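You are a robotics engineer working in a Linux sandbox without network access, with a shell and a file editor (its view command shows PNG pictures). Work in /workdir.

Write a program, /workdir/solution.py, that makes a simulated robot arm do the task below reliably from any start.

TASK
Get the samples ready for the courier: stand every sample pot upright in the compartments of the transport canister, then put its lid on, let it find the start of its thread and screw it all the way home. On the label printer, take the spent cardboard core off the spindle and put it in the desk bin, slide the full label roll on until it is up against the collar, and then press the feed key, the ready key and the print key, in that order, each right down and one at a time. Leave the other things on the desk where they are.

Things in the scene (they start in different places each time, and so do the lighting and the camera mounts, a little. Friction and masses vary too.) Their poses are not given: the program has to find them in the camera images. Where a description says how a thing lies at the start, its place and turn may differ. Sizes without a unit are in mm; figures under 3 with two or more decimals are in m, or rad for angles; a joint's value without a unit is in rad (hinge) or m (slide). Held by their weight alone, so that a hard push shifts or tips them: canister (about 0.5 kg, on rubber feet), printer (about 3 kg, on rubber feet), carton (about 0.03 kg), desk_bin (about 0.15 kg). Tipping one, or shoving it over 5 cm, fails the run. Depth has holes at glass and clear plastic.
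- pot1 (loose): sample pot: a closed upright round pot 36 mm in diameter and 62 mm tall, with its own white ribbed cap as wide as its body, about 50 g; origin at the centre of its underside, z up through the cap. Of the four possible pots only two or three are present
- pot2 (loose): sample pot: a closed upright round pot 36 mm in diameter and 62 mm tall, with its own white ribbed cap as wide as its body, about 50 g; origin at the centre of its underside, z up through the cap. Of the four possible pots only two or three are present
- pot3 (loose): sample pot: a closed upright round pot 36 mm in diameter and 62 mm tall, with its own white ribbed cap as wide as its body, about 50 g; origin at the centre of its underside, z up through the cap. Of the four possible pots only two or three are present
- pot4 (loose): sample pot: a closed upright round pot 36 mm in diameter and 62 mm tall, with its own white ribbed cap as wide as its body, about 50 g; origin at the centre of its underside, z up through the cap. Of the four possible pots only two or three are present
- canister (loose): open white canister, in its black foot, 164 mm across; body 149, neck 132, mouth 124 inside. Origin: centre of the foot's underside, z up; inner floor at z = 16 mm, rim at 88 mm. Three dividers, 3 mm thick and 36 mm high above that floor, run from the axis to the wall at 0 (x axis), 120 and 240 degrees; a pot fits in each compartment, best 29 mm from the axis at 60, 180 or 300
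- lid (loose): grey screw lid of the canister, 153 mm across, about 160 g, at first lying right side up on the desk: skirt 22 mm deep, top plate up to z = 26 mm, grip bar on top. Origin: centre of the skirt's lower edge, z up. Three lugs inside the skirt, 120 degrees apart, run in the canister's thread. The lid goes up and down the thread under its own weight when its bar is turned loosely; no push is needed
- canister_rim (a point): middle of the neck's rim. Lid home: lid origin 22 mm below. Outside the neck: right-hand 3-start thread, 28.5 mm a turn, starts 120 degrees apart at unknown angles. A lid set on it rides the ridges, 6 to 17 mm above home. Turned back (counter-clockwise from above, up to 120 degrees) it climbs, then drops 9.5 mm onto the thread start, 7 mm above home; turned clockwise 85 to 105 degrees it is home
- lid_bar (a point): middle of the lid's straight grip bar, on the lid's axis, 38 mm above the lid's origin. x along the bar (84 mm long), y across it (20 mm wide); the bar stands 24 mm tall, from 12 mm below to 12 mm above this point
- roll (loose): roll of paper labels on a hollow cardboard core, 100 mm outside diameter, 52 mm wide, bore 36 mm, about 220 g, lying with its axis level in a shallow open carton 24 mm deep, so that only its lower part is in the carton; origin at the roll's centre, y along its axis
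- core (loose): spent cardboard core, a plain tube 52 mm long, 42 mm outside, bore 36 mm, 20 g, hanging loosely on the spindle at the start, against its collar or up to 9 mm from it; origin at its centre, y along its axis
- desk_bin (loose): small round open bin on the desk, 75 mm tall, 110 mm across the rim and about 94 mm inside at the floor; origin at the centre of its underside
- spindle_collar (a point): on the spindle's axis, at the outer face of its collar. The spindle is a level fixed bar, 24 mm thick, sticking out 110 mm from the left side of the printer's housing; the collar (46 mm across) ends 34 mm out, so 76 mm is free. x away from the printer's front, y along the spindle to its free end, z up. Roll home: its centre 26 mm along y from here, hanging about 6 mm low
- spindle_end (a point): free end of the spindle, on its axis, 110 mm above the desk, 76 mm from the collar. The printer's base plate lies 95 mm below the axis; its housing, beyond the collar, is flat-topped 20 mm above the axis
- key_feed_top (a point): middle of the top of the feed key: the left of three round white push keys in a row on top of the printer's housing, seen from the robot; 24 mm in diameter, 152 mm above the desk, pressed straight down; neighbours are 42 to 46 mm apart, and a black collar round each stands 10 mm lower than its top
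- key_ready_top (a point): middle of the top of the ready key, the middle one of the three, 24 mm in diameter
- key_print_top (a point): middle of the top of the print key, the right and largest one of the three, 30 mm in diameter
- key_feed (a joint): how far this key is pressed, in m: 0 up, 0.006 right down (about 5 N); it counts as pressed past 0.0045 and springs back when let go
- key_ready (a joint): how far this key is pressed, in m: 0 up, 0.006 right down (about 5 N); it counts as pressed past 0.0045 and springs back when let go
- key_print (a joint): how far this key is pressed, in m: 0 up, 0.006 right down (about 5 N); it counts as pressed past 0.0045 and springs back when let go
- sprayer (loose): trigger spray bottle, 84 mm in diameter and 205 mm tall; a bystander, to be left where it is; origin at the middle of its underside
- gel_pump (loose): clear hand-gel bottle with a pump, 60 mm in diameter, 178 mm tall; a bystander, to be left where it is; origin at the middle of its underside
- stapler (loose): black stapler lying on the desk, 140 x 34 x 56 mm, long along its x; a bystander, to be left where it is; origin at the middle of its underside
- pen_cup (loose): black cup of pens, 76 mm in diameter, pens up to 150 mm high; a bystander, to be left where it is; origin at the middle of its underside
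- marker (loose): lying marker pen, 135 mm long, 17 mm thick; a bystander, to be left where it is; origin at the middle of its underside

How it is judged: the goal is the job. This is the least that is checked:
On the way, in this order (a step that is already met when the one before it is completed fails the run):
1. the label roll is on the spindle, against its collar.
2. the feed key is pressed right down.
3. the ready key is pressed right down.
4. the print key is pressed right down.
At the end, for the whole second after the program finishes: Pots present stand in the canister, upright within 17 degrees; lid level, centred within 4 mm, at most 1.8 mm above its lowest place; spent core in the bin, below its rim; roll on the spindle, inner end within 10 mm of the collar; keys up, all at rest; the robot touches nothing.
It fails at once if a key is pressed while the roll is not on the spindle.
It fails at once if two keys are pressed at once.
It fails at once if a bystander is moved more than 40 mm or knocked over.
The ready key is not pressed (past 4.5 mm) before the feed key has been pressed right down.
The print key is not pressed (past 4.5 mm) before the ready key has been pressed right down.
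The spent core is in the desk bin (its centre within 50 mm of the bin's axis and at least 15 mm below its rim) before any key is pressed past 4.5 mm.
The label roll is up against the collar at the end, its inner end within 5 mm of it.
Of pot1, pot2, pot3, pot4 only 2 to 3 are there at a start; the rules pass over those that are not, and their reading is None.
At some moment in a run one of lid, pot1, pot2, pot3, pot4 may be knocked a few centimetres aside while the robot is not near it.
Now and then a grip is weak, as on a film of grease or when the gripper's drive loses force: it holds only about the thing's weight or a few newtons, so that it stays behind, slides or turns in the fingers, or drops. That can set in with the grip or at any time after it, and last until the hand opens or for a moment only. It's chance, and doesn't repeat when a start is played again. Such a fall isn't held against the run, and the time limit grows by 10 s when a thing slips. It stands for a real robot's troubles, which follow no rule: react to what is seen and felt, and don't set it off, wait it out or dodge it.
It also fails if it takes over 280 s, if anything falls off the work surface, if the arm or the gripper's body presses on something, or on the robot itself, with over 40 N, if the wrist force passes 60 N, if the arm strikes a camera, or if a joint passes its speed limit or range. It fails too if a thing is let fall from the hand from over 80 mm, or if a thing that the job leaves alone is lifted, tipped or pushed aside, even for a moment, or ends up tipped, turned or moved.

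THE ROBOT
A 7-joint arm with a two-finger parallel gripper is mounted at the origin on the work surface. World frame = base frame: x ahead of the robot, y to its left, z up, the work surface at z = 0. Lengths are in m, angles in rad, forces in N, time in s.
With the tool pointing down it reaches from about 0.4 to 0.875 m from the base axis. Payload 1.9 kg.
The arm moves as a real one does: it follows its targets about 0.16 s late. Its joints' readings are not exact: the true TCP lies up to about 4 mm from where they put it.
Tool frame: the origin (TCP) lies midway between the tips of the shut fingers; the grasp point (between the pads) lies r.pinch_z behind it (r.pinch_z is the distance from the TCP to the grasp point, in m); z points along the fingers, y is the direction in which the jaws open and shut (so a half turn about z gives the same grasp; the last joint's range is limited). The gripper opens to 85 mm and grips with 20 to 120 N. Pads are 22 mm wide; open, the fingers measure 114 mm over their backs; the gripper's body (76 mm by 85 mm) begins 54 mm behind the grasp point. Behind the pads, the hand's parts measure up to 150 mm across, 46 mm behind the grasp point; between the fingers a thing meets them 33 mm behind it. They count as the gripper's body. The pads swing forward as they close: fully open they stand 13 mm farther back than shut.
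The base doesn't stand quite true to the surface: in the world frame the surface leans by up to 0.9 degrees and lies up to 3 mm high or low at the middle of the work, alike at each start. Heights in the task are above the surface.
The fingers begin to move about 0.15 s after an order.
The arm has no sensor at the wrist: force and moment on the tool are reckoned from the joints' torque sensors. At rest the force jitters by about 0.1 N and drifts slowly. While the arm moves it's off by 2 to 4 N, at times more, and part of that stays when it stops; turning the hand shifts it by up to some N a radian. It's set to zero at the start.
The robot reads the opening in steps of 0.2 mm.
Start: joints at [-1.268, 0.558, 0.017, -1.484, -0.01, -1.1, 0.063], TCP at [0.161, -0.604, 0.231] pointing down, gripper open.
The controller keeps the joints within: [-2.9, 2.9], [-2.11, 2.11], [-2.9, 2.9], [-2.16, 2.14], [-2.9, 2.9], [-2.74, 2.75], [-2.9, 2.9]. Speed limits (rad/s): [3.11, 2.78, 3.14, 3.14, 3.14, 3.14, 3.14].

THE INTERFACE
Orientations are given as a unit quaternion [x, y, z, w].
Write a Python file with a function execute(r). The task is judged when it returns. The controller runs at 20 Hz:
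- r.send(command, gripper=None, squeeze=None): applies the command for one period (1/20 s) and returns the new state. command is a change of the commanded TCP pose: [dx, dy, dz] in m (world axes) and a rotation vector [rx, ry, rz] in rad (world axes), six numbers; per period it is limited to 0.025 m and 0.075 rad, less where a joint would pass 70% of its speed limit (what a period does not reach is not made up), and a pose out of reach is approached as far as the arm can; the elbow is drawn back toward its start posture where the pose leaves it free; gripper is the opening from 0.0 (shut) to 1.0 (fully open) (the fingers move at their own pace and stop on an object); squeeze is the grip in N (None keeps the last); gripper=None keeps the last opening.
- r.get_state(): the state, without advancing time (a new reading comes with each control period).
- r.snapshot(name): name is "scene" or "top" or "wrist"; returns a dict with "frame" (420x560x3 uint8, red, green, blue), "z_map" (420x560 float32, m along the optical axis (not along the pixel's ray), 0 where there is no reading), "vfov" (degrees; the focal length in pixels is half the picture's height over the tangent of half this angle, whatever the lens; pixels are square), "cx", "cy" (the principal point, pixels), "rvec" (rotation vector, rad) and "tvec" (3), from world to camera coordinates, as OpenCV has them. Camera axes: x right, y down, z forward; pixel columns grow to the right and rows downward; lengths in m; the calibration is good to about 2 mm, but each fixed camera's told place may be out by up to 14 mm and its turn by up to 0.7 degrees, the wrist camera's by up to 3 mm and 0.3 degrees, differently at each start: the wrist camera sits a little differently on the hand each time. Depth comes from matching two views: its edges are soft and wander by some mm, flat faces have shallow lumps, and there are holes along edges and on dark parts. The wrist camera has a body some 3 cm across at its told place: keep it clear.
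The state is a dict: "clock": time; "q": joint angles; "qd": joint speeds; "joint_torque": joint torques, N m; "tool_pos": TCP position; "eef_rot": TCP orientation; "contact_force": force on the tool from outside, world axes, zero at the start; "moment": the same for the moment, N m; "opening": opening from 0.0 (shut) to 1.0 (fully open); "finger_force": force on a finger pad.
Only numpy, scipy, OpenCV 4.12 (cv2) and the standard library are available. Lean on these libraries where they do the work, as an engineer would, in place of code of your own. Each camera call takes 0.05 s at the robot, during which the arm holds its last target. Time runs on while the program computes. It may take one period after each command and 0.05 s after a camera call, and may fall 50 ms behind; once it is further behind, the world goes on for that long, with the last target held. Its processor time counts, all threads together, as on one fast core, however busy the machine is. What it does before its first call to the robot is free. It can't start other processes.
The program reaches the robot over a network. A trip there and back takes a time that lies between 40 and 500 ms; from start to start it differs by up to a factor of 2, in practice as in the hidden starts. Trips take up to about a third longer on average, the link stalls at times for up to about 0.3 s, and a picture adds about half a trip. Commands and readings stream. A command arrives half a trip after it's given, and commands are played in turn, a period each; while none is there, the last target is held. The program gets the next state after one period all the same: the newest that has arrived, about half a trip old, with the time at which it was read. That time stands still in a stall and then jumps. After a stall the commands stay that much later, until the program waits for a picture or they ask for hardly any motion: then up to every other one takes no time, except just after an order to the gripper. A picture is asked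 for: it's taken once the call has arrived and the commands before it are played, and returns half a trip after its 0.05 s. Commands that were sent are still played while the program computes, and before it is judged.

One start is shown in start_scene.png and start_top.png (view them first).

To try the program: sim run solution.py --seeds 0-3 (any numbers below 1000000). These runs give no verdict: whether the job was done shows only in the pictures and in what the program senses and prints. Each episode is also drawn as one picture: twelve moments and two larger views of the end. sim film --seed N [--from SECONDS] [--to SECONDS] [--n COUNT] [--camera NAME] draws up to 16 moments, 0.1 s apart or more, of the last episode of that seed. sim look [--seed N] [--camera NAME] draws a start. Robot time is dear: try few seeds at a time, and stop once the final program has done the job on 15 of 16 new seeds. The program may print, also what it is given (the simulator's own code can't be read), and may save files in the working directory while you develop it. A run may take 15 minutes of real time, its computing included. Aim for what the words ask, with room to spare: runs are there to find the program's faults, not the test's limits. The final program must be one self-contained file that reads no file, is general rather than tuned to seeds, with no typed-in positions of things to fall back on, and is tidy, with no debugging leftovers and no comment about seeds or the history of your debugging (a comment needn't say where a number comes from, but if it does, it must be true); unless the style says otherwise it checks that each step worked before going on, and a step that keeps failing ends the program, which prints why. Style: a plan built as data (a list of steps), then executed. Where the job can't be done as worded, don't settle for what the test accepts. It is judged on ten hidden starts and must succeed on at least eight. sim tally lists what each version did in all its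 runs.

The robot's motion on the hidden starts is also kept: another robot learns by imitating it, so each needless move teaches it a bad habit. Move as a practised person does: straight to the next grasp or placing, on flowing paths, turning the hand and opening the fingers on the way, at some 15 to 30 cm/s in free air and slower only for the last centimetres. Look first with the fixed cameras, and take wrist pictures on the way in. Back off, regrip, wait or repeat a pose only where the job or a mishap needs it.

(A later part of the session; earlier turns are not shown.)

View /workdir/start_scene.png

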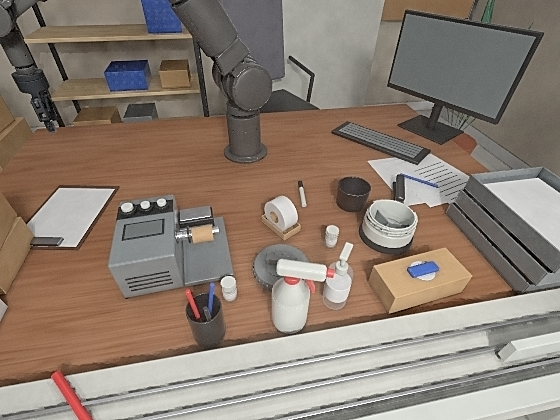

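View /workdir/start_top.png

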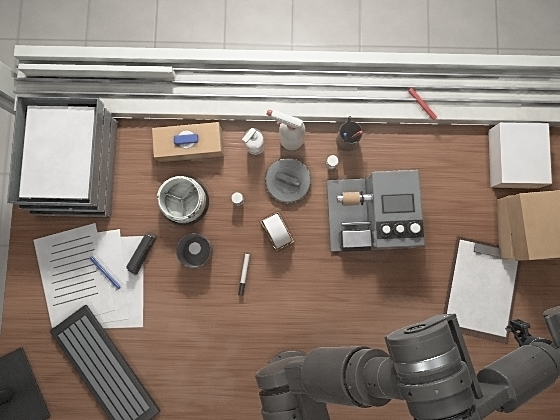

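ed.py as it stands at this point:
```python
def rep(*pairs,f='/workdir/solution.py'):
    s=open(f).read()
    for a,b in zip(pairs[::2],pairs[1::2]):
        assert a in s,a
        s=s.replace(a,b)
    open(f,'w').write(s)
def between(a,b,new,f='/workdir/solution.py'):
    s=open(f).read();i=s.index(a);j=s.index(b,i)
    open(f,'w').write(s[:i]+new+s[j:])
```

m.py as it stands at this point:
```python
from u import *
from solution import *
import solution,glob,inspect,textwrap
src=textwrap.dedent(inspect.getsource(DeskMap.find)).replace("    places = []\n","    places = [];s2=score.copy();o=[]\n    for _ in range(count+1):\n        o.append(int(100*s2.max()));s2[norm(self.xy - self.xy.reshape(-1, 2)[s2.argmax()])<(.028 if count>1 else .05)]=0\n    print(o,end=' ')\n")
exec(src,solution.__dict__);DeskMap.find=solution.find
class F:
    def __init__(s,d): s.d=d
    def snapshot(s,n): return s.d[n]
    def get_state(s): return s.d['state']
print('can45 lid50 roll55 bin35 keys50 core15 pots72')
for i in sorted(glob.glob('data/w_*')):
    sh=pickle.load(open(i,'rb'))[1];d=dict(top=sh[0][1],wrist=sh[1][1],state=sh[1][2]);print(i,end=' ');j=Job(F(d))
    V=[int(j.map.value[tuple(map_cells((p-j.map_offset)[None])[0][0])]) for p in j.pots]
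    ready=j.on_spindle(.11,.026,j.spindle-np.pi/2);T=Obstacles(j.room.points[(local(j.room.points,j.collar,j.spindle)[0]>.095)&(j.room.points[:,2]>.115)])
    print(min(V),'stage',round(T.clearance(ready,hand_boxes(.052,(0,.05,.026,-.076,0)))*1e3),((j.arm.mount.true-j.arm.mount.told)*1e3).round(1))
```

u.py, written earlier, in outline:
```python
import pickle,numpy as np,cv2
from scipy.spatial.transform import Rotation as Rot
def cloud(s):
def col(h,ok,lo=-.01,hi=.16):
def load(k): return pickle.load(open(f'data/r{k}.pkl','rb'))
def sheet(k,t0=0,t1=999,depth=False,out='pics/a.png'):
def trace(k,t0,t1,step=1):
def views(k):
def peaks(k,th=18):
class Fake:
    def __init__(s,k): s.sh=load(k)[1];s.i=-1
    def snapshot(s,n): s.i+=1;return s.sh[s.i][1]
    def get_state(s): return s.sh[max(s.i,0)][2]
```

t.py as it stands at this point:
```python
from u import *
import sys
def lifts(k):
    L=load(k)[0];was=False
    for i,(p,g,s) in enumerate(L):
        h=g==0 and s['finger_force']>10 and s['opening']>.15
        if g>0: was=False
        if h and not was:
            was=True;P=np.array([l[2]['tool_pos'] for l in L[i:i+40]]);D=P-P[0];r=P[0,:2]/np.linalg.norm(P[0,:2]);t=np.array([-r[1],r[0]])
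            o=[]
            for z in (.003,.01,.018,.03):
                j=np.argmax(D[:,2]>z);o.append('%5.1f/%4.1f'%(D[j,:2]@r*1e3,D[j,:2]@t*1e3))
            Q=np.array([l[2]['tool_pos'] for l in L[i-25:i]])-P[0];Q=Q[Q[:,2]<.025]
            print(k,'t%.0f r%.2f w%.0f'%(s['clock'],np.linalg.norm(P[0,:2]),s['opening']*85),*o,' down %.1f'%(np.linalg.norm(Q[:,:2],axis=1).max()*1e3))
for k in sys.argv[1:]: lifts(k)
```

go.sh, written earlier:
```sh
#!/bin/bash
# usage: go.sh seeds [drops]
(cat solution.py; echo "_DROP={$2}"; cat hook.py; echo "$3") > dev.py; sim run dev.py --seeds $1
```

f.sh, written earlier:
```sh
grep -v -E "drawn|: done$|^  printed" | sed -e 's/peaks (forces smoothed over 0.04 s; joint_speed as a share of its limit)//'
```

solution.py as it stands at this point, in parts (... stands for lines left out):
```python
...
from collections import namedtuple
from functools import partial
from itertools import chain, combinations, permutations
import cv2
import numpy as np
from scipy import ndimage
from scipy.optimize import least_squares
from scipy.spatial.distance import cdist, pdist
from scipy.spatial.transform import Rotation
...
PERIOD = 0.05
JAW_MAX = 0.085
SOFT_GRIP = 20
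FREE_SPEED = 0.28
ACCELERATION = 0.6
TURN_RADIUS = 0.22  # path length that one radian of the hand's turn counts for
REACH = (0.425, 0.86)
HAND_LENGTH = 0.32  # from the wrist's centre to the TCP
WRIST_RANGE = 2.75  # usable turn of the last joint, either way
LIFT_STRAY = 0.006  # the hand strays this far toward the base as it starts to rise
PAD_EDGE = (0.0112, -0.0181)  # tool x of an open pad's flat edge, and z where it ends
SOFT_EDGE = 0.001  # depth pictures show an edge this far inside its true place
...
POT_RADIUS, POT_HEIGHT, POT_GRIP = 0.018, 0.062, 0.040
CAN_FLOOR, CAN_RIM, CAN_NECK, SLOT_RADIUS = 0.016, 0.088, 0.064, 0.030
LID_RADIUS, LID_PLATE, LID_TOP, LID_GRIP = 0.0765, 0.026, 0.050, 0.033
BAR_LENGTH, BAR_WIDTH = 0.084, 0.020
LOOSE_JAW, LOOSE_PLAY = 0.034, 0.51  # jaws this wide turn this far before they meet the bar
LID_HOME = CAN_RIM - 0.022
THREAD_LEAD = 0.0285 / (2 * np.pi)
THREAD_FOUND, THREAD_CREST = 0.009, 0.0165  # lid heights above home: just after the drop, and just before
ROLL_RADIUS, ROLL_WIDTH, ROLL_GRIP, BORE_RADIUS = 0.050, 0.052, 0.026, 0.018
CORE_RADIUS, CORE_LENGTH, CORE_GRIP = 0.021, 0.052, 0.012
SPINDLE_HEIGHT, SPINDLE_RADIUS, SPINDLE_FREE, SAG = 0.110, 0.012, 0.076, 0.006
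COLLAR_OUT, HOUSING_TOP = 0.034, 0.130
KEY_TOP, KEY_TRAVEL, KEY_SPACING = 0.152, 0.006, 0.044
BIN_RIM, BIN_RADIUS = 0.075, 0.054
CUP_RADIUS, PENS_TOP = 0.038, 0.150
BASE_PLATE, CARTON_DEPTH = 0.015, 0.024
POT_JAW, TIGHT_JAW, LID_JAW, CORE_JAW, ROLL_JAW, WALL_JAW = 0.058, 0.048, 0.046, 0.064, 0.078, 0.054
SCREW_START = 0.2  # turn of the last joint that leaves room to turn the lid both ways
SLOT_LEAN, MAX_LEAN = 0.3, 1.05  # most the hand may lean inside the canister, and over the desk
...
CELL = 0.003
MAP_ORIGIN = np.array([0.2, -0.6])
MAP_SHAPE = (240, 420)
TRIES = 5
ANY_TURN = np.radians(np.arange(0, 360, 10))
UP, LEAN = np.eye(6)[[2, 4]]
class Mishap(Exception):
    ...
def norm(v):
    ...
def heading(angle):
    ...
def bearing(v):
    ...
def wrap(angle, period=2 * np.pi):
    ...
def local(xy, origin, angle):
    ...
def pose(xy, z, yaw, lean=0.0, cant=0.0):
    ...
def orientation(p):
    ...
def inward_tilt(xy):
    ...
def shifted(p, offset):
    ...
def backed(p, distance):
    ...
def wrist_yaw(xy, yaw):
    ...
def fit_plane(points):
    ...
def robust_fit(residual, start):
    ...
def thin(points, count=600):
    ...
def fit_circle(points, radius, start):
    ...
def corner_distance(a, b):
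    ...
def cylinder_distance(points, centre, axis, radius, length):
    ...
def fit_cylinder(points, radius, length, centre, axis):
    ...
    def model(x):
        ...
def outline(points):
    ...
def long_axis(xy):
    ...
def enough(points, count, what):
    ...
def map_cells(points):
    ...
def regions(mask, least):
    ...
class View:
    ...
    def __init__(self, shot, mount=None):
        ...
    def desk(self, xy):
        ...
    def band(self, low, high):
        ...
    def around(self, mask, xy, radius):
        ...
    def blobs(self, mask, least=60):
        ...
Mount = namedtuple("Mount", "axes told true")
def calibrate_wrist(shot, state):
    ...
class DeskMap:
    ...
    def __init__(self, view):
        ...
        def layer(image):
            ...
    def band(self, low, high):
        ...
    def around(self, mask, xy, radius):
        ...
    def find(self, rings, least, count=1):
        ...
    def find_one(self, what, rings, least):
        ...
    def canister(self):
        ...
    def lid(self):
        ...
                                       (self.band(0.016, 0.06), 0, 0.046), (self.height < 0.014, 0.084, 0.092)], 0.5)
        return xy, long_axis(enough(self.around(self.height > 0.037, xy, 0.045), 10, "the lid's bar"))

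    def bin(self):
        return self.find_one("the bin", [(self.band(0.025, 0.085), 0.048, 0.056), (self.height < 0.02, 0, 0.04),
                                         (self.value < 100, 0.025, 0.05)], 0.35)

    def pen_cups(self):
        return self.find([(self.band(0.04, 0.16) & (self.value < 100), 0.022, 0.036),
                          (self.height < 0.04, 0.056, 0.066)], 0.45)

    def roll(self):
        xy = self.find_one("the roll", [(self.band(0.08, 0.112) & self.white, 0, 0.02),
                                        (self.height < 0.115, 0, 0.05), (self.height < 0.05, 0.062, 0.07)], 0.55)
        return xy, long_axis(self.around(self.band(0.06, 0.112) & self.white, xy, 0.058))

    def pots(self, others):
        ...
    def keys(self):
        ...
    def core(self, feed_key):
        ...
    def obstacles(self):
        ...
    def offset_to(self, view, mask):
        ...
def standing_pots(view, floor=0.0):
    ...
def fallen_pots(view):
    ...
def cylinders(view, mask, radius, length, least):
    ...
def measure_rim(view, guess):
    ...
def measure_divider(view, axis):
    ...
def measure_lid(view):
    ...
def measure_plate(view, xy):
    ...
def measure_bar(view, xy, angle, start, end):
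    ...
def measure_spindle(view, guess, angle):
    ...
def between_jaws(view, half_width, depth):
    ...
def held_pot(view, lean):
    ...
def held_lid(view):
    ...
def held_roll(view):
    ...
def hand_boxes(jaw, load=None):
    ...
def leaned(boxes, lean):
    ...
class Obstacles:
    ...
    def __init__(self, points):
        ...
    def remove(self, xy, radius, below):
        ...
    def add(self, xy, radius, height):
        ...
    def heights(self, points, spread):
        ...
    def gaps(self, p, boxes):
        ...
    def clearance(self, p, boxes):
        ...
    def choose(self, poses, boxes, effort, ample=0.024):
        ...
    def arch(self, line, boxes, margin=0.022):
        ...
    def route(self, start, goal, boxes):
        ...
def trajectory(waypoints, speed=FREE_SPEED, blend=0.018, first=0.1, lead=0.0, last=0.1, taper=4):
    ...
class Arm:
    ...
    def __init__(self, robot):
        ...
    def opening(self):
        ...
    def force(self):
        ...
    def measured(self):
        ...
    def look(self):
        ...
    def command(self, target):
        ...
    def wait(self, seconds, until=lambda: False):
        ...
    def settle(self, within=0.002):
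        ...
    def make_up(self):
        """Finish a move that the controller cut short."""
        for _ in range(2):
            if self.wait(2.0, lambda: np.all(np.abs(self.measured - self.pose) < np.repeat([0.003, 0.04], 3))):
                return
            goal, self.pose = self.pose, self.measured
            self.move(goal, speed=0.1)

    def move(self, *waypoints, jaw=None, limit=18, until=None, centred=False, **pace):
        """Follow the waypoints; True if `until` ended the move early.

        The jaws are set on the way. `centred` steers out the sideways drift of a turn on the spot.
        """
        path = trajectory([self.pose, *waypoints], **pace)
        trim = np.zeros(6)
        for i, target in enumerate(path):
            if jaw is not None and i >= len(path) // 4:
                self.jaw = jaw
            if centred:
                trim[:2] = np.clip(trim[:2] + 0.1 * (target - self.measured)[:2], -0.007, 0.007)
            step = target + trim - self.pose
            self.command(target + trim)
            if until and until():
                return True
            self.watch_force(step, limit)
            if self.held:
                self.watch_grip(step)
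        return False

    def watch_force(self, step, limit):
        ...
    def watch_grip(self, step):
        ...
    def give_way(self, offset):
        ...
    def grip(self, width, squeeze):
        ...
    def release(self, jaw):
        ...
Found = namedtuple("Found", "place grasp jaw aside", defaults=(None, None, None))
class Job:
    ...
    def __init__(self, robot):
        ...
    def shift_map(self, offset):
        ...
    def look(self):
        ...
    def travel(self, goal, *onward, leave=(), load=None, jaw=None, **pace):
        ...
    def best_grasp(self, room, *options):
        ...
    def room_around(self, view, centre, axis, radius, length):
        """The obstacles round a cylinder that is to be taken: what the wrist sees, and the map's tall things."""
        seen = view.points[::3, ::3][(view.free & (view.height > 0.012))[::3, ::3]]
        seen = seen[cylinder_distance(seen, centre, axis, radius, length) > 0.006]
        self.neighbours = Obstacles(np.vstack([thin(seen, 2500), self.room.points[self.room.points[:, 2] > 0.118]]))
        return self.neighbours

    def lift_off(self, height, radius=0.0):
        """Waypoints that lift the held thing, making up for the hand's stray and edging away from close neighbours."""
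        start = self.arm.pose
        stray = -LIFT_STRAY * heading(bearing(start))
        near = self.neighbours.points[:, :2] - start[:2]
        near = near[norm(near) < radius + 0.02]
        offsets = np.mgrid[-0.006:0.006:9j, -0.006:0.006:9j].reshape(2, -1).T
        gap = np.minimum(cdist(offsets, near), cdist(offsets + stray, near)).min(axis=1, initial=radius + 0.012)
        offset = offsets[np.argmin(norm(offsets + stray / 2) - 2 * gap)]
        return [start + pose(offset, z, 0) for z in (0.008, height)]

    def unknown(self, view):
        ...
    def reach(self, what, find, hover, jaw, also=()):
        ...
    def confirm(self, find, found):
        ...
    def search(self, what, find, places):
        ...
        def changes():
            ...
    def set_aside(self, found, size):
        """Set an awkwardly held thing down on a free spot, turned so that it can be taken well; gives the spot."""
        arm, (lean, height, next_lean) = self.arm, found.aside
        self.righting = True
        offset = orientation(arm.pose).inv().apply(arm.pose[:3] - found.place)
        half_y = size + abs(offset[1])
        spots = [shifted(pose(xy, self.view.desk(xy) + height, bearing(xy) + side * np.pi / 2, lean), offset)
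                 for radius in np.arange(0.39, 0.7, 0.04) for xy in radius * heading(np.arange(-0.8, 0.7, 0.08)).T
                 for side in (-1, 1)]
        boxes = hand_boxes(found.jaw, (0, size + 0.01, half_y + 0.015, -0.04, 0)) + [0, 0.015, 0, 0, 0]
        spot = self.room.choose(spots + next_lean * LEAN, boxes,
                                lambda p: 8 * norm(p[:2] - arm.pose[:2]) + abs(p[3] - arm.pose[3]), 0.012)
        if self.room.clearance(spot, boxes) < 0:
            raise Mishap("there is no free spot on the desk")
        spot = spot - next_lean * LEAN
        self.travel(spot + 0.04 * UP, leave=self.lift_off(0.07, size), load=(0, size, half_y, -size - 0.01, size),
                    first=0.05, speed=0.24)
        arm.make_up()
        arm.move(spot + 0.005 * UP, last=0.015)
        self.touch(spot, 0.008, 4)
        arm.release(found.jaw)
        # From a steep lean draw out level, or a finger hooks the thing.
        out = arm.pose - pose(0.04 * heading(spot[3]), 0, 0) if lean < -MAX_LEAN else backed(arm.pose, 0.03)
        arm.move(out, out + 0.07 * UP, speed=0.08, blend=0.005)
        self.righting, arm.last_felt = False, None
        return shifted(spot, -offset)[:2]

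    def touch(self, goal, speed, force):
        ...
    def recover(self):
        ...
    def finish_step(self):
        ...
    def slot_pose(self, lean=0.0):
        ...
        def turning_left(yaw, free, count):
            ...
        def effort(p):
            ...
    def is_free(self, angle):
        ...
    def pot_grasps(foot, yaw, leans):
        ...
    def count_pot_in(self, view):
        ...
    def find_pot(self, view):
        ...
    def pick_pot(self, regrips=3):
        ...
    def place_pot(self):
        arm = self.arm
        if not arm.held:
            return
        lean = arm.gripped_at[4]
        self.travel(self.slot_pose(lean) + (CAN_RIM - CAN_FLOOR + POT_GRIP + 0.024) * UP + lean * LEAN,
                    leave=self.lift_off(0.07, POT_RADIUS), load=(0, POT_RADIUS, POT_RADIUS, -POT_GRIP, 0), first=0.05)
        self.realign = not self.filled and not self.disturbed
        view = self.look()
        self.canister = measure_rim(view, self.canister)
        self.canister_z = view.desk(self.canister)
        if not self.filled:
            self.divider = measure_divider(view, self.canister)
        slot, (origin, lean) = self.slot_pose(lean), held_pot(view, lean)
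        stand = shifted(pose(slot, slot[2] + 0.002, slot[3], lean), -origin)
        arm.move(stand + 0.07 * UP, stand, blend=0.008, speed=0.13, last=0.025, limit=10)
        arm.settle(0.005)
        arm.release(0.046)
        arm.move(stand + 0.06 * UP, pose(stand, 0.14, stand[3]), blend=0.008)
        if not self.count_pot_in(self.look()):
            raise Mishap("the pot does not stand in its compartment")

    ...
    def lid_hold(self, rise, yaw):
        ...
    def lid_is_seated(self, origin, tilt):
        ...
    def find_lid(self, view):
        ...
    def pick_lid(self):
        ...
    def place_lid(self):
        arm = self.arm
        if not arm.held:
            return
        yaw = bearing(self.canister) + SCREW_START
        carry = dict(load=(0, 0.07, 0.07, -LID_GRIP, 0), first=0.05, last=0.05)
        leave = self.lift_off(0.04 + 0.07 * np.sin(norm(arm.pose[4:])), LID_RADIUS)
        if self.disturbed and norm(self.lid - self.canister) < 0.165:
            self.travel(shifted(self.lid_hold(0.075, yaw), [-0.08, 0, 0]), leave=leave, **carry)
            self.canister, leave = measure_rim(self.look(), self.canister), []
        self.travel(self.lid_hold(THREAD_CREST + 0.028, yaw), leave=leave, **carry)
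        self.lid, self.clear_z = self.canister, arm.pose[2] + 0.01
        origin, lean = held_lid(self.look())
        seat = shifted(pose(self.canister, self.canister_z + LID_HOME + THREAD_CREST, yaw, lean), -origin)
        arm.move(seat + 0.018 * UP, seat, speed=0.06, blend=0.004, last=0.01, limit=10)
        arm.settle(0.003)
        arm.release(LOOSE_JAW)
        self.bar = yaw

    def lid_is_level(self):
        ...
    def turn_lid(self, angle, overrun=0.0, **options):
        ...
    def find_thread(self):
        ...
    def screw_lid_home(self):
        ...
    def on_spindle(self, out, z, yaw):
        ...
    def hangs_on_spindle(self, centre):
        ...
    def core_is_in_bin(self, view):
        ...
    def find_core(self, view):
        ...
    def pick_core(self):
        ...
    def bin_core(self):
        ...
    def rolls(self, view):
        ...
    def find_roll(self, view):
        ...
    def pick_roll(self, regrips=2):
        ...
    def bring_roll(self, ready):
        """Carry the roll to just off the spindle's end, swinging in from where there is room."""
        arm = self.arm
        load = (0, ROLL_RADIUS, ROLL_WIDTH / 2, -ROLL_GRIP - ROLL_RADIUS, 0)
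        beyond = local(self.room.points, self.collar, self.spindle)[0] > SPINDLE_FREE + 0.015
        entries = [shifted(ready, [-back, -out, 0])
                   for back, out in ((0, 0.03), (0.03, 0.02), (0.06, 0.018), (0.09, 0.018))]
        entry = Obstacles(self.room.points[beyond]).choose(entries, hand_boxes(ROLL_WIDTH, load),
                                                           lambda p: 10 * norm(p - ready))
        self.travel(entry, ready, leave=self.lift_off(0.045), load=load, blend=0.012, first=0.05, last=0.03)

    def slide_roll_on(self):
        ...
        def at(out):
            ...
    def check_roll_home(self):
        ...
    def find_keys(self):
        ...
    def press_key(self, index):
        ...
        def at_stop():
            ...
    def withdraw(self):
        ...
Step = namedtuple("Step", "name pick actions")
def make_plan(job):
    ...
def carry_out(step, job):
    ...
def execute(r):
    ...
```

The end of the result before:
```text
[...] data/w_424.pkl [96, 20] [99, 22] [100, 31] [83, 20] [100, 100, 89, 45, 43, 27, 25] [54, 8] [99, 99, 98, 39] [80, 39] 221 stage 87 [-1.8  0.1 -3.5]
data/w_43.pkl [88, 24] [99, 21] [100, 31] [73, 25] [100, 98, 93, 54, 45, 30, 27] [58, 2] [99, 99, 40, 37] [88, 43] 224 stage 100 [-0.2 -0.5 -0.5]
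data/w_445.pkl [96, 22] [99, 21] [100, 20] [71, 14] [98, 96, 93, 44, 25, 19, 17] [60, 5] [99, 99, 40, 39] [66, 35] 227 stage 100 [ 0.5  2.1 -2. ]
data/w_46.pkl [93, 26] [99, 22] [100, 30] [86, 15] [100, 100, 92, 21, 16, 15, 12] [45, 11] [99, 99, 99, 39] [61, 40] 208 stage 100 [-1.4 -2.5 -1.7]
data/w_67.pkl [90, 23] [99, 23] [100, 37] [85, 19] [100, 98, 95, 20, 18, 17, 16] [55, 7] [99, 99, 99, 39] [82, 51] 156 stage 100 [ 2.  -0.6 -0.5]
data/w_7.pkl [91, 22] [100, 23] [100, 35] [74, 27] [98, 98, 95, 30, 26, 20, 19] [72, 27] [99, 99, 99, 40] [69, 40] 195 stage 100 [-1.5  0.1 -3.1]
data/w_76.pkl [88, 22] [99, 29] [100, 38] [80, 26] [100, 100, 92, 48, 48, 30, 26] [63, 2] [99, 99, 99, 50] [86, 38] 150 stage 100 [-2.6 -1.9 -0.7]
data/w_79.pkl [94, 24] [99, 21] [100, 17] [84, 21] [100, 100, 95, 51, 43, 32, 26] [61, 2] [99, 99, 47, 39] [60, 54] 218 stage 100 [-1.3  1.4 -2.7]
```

```bash
cd /workdir && python3 - <<'E'
from ed import *
between("    def pen_cups","    def roll(self)",'''    def pen_cups(self):
        tall = ndimage.maximum_filter(self.band(0.065, 0.16) & ~self.white, 5)
        return self.find([(tall & (self.value < 125), 0.022, 0.036), (self.height < 0.055, 0.056, 0.066)], 0.5)

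''')
E
python3 m.py | sed 's/.*\] \(\[[0-9, ]*\]\) [0-9]* stage.*/\1/' | tr '\n' ' '
python3 - <<'E'
from u import *
from solution import *
import glob
for f in sorted(glob.glob('data/w_*')):
    print(DeskMap(View(pickle.load(open(f,'rb'))[1][0][1])).pen_cups()[0].round(2),end=' ')
E
```

```bash
cd /workdir && ./go.sh 200,201 "" "$(cat part.txt)
_ONLY=['pot 1','pot 2']" | ./f.sh; sim tally | tail -2; python3 t.py 6885 4247
```

```text
can45 lid50 roll55 bin35 keys50 core15 pots72 [90, 55] [80, 35] [93, 52] [86, 51] [81, 52] [87, 50] [92, 53] [89, 51] [90, 45] [88, 50] [77, 50] [93, 50] [91, 51] [70, 39] [83, 37] [94, 37] [95, 47] [98, 43] [92, 58] [92, 48] [87, 53] [90, 50] [95, 54] [97, 56] [84, 42] [ 0.81 -0.14] [ 0.77 -0.14] [ 0.79 -0.15] [ 0.79 -0.17] [ 0.78 -0.18] [ 0.81 -0.11] [ 0.76 -0.13] [ 0.76 -0.16] [ 0.78 -0.2 ] [ 0.8 -0.1] [ 0.76 -0.17] [ 0.78 -0.17] [ 0.78 -0.17] [ 0.81 -0.17] [ 0.8  -0.19] [ 0.81 -0.11] [ 0.82 -0.19] [ 0.78 -0.16] [ 0.8  -0.15] [ 0.77 -0.12] [ 0.83 -0.15] [ 0.78 -0.13] [ 0.8  -0.14] [ 0.74 -0.12] [ 0.81 -0.15]
```

```text
seed 200: ran (19.43 s, 0.17 s of it while the program computed)
  : {'wrist_N': 7.18, 'joint_speed': 0.28}
    The job is done.
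    rec 6885
seed 201: ran (20.81 s, 0.17 s of it while the program computed)
  : {'wrist_N': 7.86, 'joint_speed': 0.25}
    The job is done.
    rec 4247
2 run
version 25, dev.py: 2 runs, on seeds 200-201; peak wrist force 8 N, highest fall 0 mm, largest shift of a thing to be left alone 14 mm
The program as it stands hasn't run.
6885 t6 r0.44 w35  -4.9/ 0.9  -2.5/ 1.8   1.2/ 3.7   2.2/ 4.3  down 5.5
6885 t13 r0.54 w35  -4.7/-0.6  -3.3/-0.7  -1.5/-0.8   0.9/-1.1  down 0.4
4247 t6 r0.56 w35  -2.6/ 0.0  -1.1/ 0.1   0.3/ 0.2   1.5/ 0.1  down 2.3
4247 t14 r0.43 w35  -3.7/-0.3   1.2/ 0.6   2.7/ 1.1   3.6/ 1.1  down 0.3
```

```bash
cd /workdir && python3 - <<'E'
from u import *
L=[l for l in load('6885')[0] if 5.2<l[2]['clock']<6.5];q0=np.array(L[10][2]['q'])
for p,g,s in L: print('%.2f'%s['clock'],(p*1e3).round(1),(np.array(s['tool_pos'])*1e3).round(1),((np.array(s['q'])-q0)*1e3).round(1),s['contact_force'].round(1),round(s['opening']*85))
print(q0)
E
```

```text
5.21 [410.3 143.6  41.8] [416.2 144.8  64.9] [-11.2 -50.5  15.5  11.1 -42.3 -54.   36.2] [2.1 0.6 1.1] 58
5.26 [410.3 143.6  40.1] [415.1 144.5  59.2] [ -9.  -38.4  12.4   8.7 -34.1 -41.5  29.4] [ 1.6  1.  -0.9] 58
5.31 [410.3 143.6  39.4] [413.9 144.2  54.4] [ -7.1 -28.3   9.8   6.2 -26.9 -31.   23.3] [ 0.8  0.1 -1.3] 58
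5.36 [410.3 143.6  39.4] [412.9 143.9  50.5] [ -5.5 -20.1   7.8   4.1 -20.7 -22.1  17.9] [ 0.1 -2.2 -1.5] 58
5.41 [410.3 143.6  39.4] [412.3 143.8  47.5] [ -4.3 -13.5   6.1   2.6 -15.4 -14.7  13.4] [ 0.1 -0.7 -1.4] 58
5.46 [410.3 143.6  40.9] [411.9 143.7  45. ] [ -3.3  -8.3   4.7   1.5 -11.   -8.6   9.5] [ 1.  -0.7 -0.9] 58
5.51 [410.3 143.6  40.9] [411.6 143.6  43.2] [-2.5 -4.4  3.5  0.8 -7.4 -4.3  6.5] [ 0.2 -2.2 -1.2] 58
5.56 [410.3 143.6  40.9] [411.3 143.5  42. ] [-1.9 -1.6  2.6  0.3 -4.7 -1.5  4.2] [ 0.3 -2.8  0.2] 58
5.61 [410.3 143.6  40.9] [411.1 143.5  41.4] [-1.3 -0.2  1.7  0.1 -2.7 -0.1  2.4] [-0.6 -2.1  0.2] 56
5.66 [410.3 143.6  40.9] [410.9 143.4  41.3] [-0.6 -0.   0.9  0.  -1.2  0.   1.1] [-0.8 -2.6  0. ] 49
5.71 [410.3 143.6  40.9] [410.8 143.4  41.4] [0. 0. 0. 0. 0. 0. 0.] [-1.1 -2.3 -0.2] 41
5.76 [410.3 143.6  40.9] [410.8 143.3  41.5] [ 0.6 -0.1 -0.8  0.1  1.  -0.  -0.9] [-0.4 -1.9  8.5] 35
5.81 [410.5 143.8  41.6] [410.8 143.3  41.5] [ 1.1 -0.1 -1.6  0.1  1.9  0.1 -1.8] [ 0.6 -1.1  5.9] 35
5.86 [411.1 144.4  43.5] [410.7 143.3  41.6] [ 1.7 -0.1 -2.2  0.1  2.7  0.  -2.6] [ 0.  -1.2  4.4] 35
5.91 [412.  145.3  46.8] [410.6 143.3  41.6] [ 2.1 -0.1 -2.7  0.1  3.5  0.1 -3.4] [-0.3 -1.3  2.5] 35
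5.96 [413.1 146.4  51.1] [410.6 143.2  41.6] [ 2.4 -0.1 -3.3  0.1  4.5  0.1 -4.1] [-1.  -1.4  0.8] 35
6.01 [414.2 147.5  56.6] [410.4 143.2  41.6] [ 3.  -0.  -3.9 -0.   5.2  0.  -4.5] [-1.2 -1.2  0. ] 35
6.06 [415.2 148.5  63.7] [410.  143.1  41.7] [ 4.   0.  -4.8  0.   5.6 -1.2 -4.6] [-0.7 -1.7  0.8] 35
6.11 [415.9 149.1  72.3] [408.  142.5  42. ] [ 5.4 -0.5 -6.1  0.   5.7 -7.8 -4.6] [-0.2 -0.8 -1.5] 35
6.16 [416.4 149.3  82.4] [405.9 142.   43.4] [  7.4  -3.3  -7.7   0.4   5.6 -17.3  -4.6] [-1.  -1.7 -1.9] 35
6.21 [417.1 148.7  92.2] [405.9 142.6  46.8] [ 10.1  -9.2  -9.9   4.5   5.7 -29.4  -3.1] [-1.3 -0.6 -2.4] 35
6.26 [418.4 147.5 100.4] [407.8 144.2  52.1] [ 13.2 -18.3 -12.6  11.7   5.7 -44.1  -0.2] [-0.3 -1.9 -2.8] 35
6.31 [420.3 145.6 107.1] [409.8 146.   58.9] [ 16.7 -30.4 -15.7  19.4   5.7 -61.5   2.5] [ 0.  -0.5 -4.3] 35
6.36 [423.1 142.8 113.1] [410.8 147.2  66.7] [ 20.2 -44.9 -19.3  26.6   5.6 -82.    5.5] [ 1.3 -1.5 -4.3] 35
6.41 [427.1 138.9 118.9] [411.5 148.1  75.3] [  23.4  -61.   -23.2   33.6    5.6 -104.5    8.3] [-1.6 -0.1 -3.8] 35
6.46 [432.4 133.7 124.7] [412.5 148.3  84.2] [  25.4  -77.4  -27.1   40.9    4.1 -127.    10.6] [-1.2 -0.2 -2.5] 35
[ 0.4721  0.5977 -0.0779 -2.1327  0.1076 -0.4143  1.8795]
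```

```bash
cd /workdir && python3 - <<'E'
from ed import *
rep('''    def lift_off(self, height, radius=0.0):
        """Waypoints that lift the held thing, making up for the hand's stray and edging away from close neighbours."""
''','''    def lift_swing(self, radius=0.0):
        """A small swing from the wrist that makes up for the stray at lift-off and edges away from close neighbours."""
''',
"        return [start + pose(offset, z, 0) for z in (0.008, height)]\n",
"        along, across = local(offset / HAND_LENGTH, np.zeros(2), start[3])\n        return pose(offset, 0, 0, -along, across)\n",
"leave=self.lift_off(0.07, size),","leave=[arm.pose + 0.07 * UP],","first=0.05, speed=0.24)","swing=self.lift_swing(size), first=0.05, speed=0.24)",
"leave=self.lift_off(0.07, POT_RADIUS), load=(0, POT_RADIUS, POT_RADIUS, -POT_GRIP, 0), first=0.05)","leave=[arm.pose + 0.07 * UP], load=(0, POT_RADIUS, POT_RADIUS, -POT_GRIP, 0),\n                    swing=self.lift_swing(POT_RADIUS), first=0.05)",
"leave = self.lift_off(0.04 + 0.07 * np.sin(norm(arm.pose[4:])), LID_RADIUS)","lift = dict(leave=[arm.pose + (0.04 + 0.07 * np.sin(norm(arm.pose[4:]))) * UP],\n                    swing=self.lift_swing(LID_RADIUS))",
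"[-0.08, 0, 0]), leave=leave, **carry)","[-0.08, 0, 0]), **lift, **carry)",
"self.canister, leave = measure_rim(self.look(), self.canister), []","self.canister, lift = measure_rim(self.look(), self.canister), {}",
"yaw), leave=leave, **carry)","yaw), **lift, **carry)",
"leave=self.lift_off(0.045), load=load, ","leave=[arm.pose + 0.045 * UP], load=load, swing=self.lift_swing(),\n                    ",
"until=None, centred=False, **pace):","until=None, centred=False, swing=None, **pace):",
"turn on the spot.\n","turn on the spot.\n        `swing` is added to the first centimetres of the path.\n",
"        trim = np.zeros(6)\n","""        if swing is not None:
            gone = np.cumsum(norm(np.diff(np.vstack([self.pose, path])[:, :3], axis=0)))
            path += np.outer(np.interp(gone / min(gone[-1], 0.07), [0, 0.09, 0.3, 1], [0, 1, 1, 0]), swing)
        trim = np.zeros(6)
""",
"norm(offsets + stray / 2)","norm(offsets + 0.7 * stray)",
"(self.height < 0.055, 0.056, 0.066)], 0.5)","(self.height < 0.055, 0.056, 0.066)], 0.6)")
E
./go.sh 200 | ./f.sh; sim tally | tail -2; python3 t.py 6885
```

```text
seed 200: ran (68.98 s, 0.12 s of it while the program computed)
  : {'wrist_N': 26.9, 'joint_speed': 0.38}
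    The job is done.
    rec 6885
1 run
version 26, dev.py: 1 runs, on seeds 200; peak wrist force 27 N, highest fall 14 mm, largest shift of a thing to be left alone 0 mm
The program as it stands hasn't run.
6885 t6 r0.43 w35   1.2/ 1.4   0.1/ 2.4  -0.2/ 3.5  -0.7/ 4.0  down 5.3
6885 t13 r0.54 w35  -1.1/ 0.0  -1.3/ 0.0   0.6/-0.1   0.9/-0.4  down 0.3
6885 t22 r0.64 w35   3.2/-0.2   3.3/-0.3   3.5/-0.4   3.6/-0.5  down 2.5
6885 t31 r0.65 w19   2.9/-0.0   2.4/-0.5   1.7/-1.4   0.3/-5.5  down 0.3
6885 t44 r0.61 w40  -7.3/11.3 -31.3/74.1 -36.8/75.3 -38.7/75.5  down 0.5
6885 t54 r0.44 w51  -2.6/-0.9  -1.4/-0.9  -0.1/-0.9   0.7/-2.2  down 5.8
```

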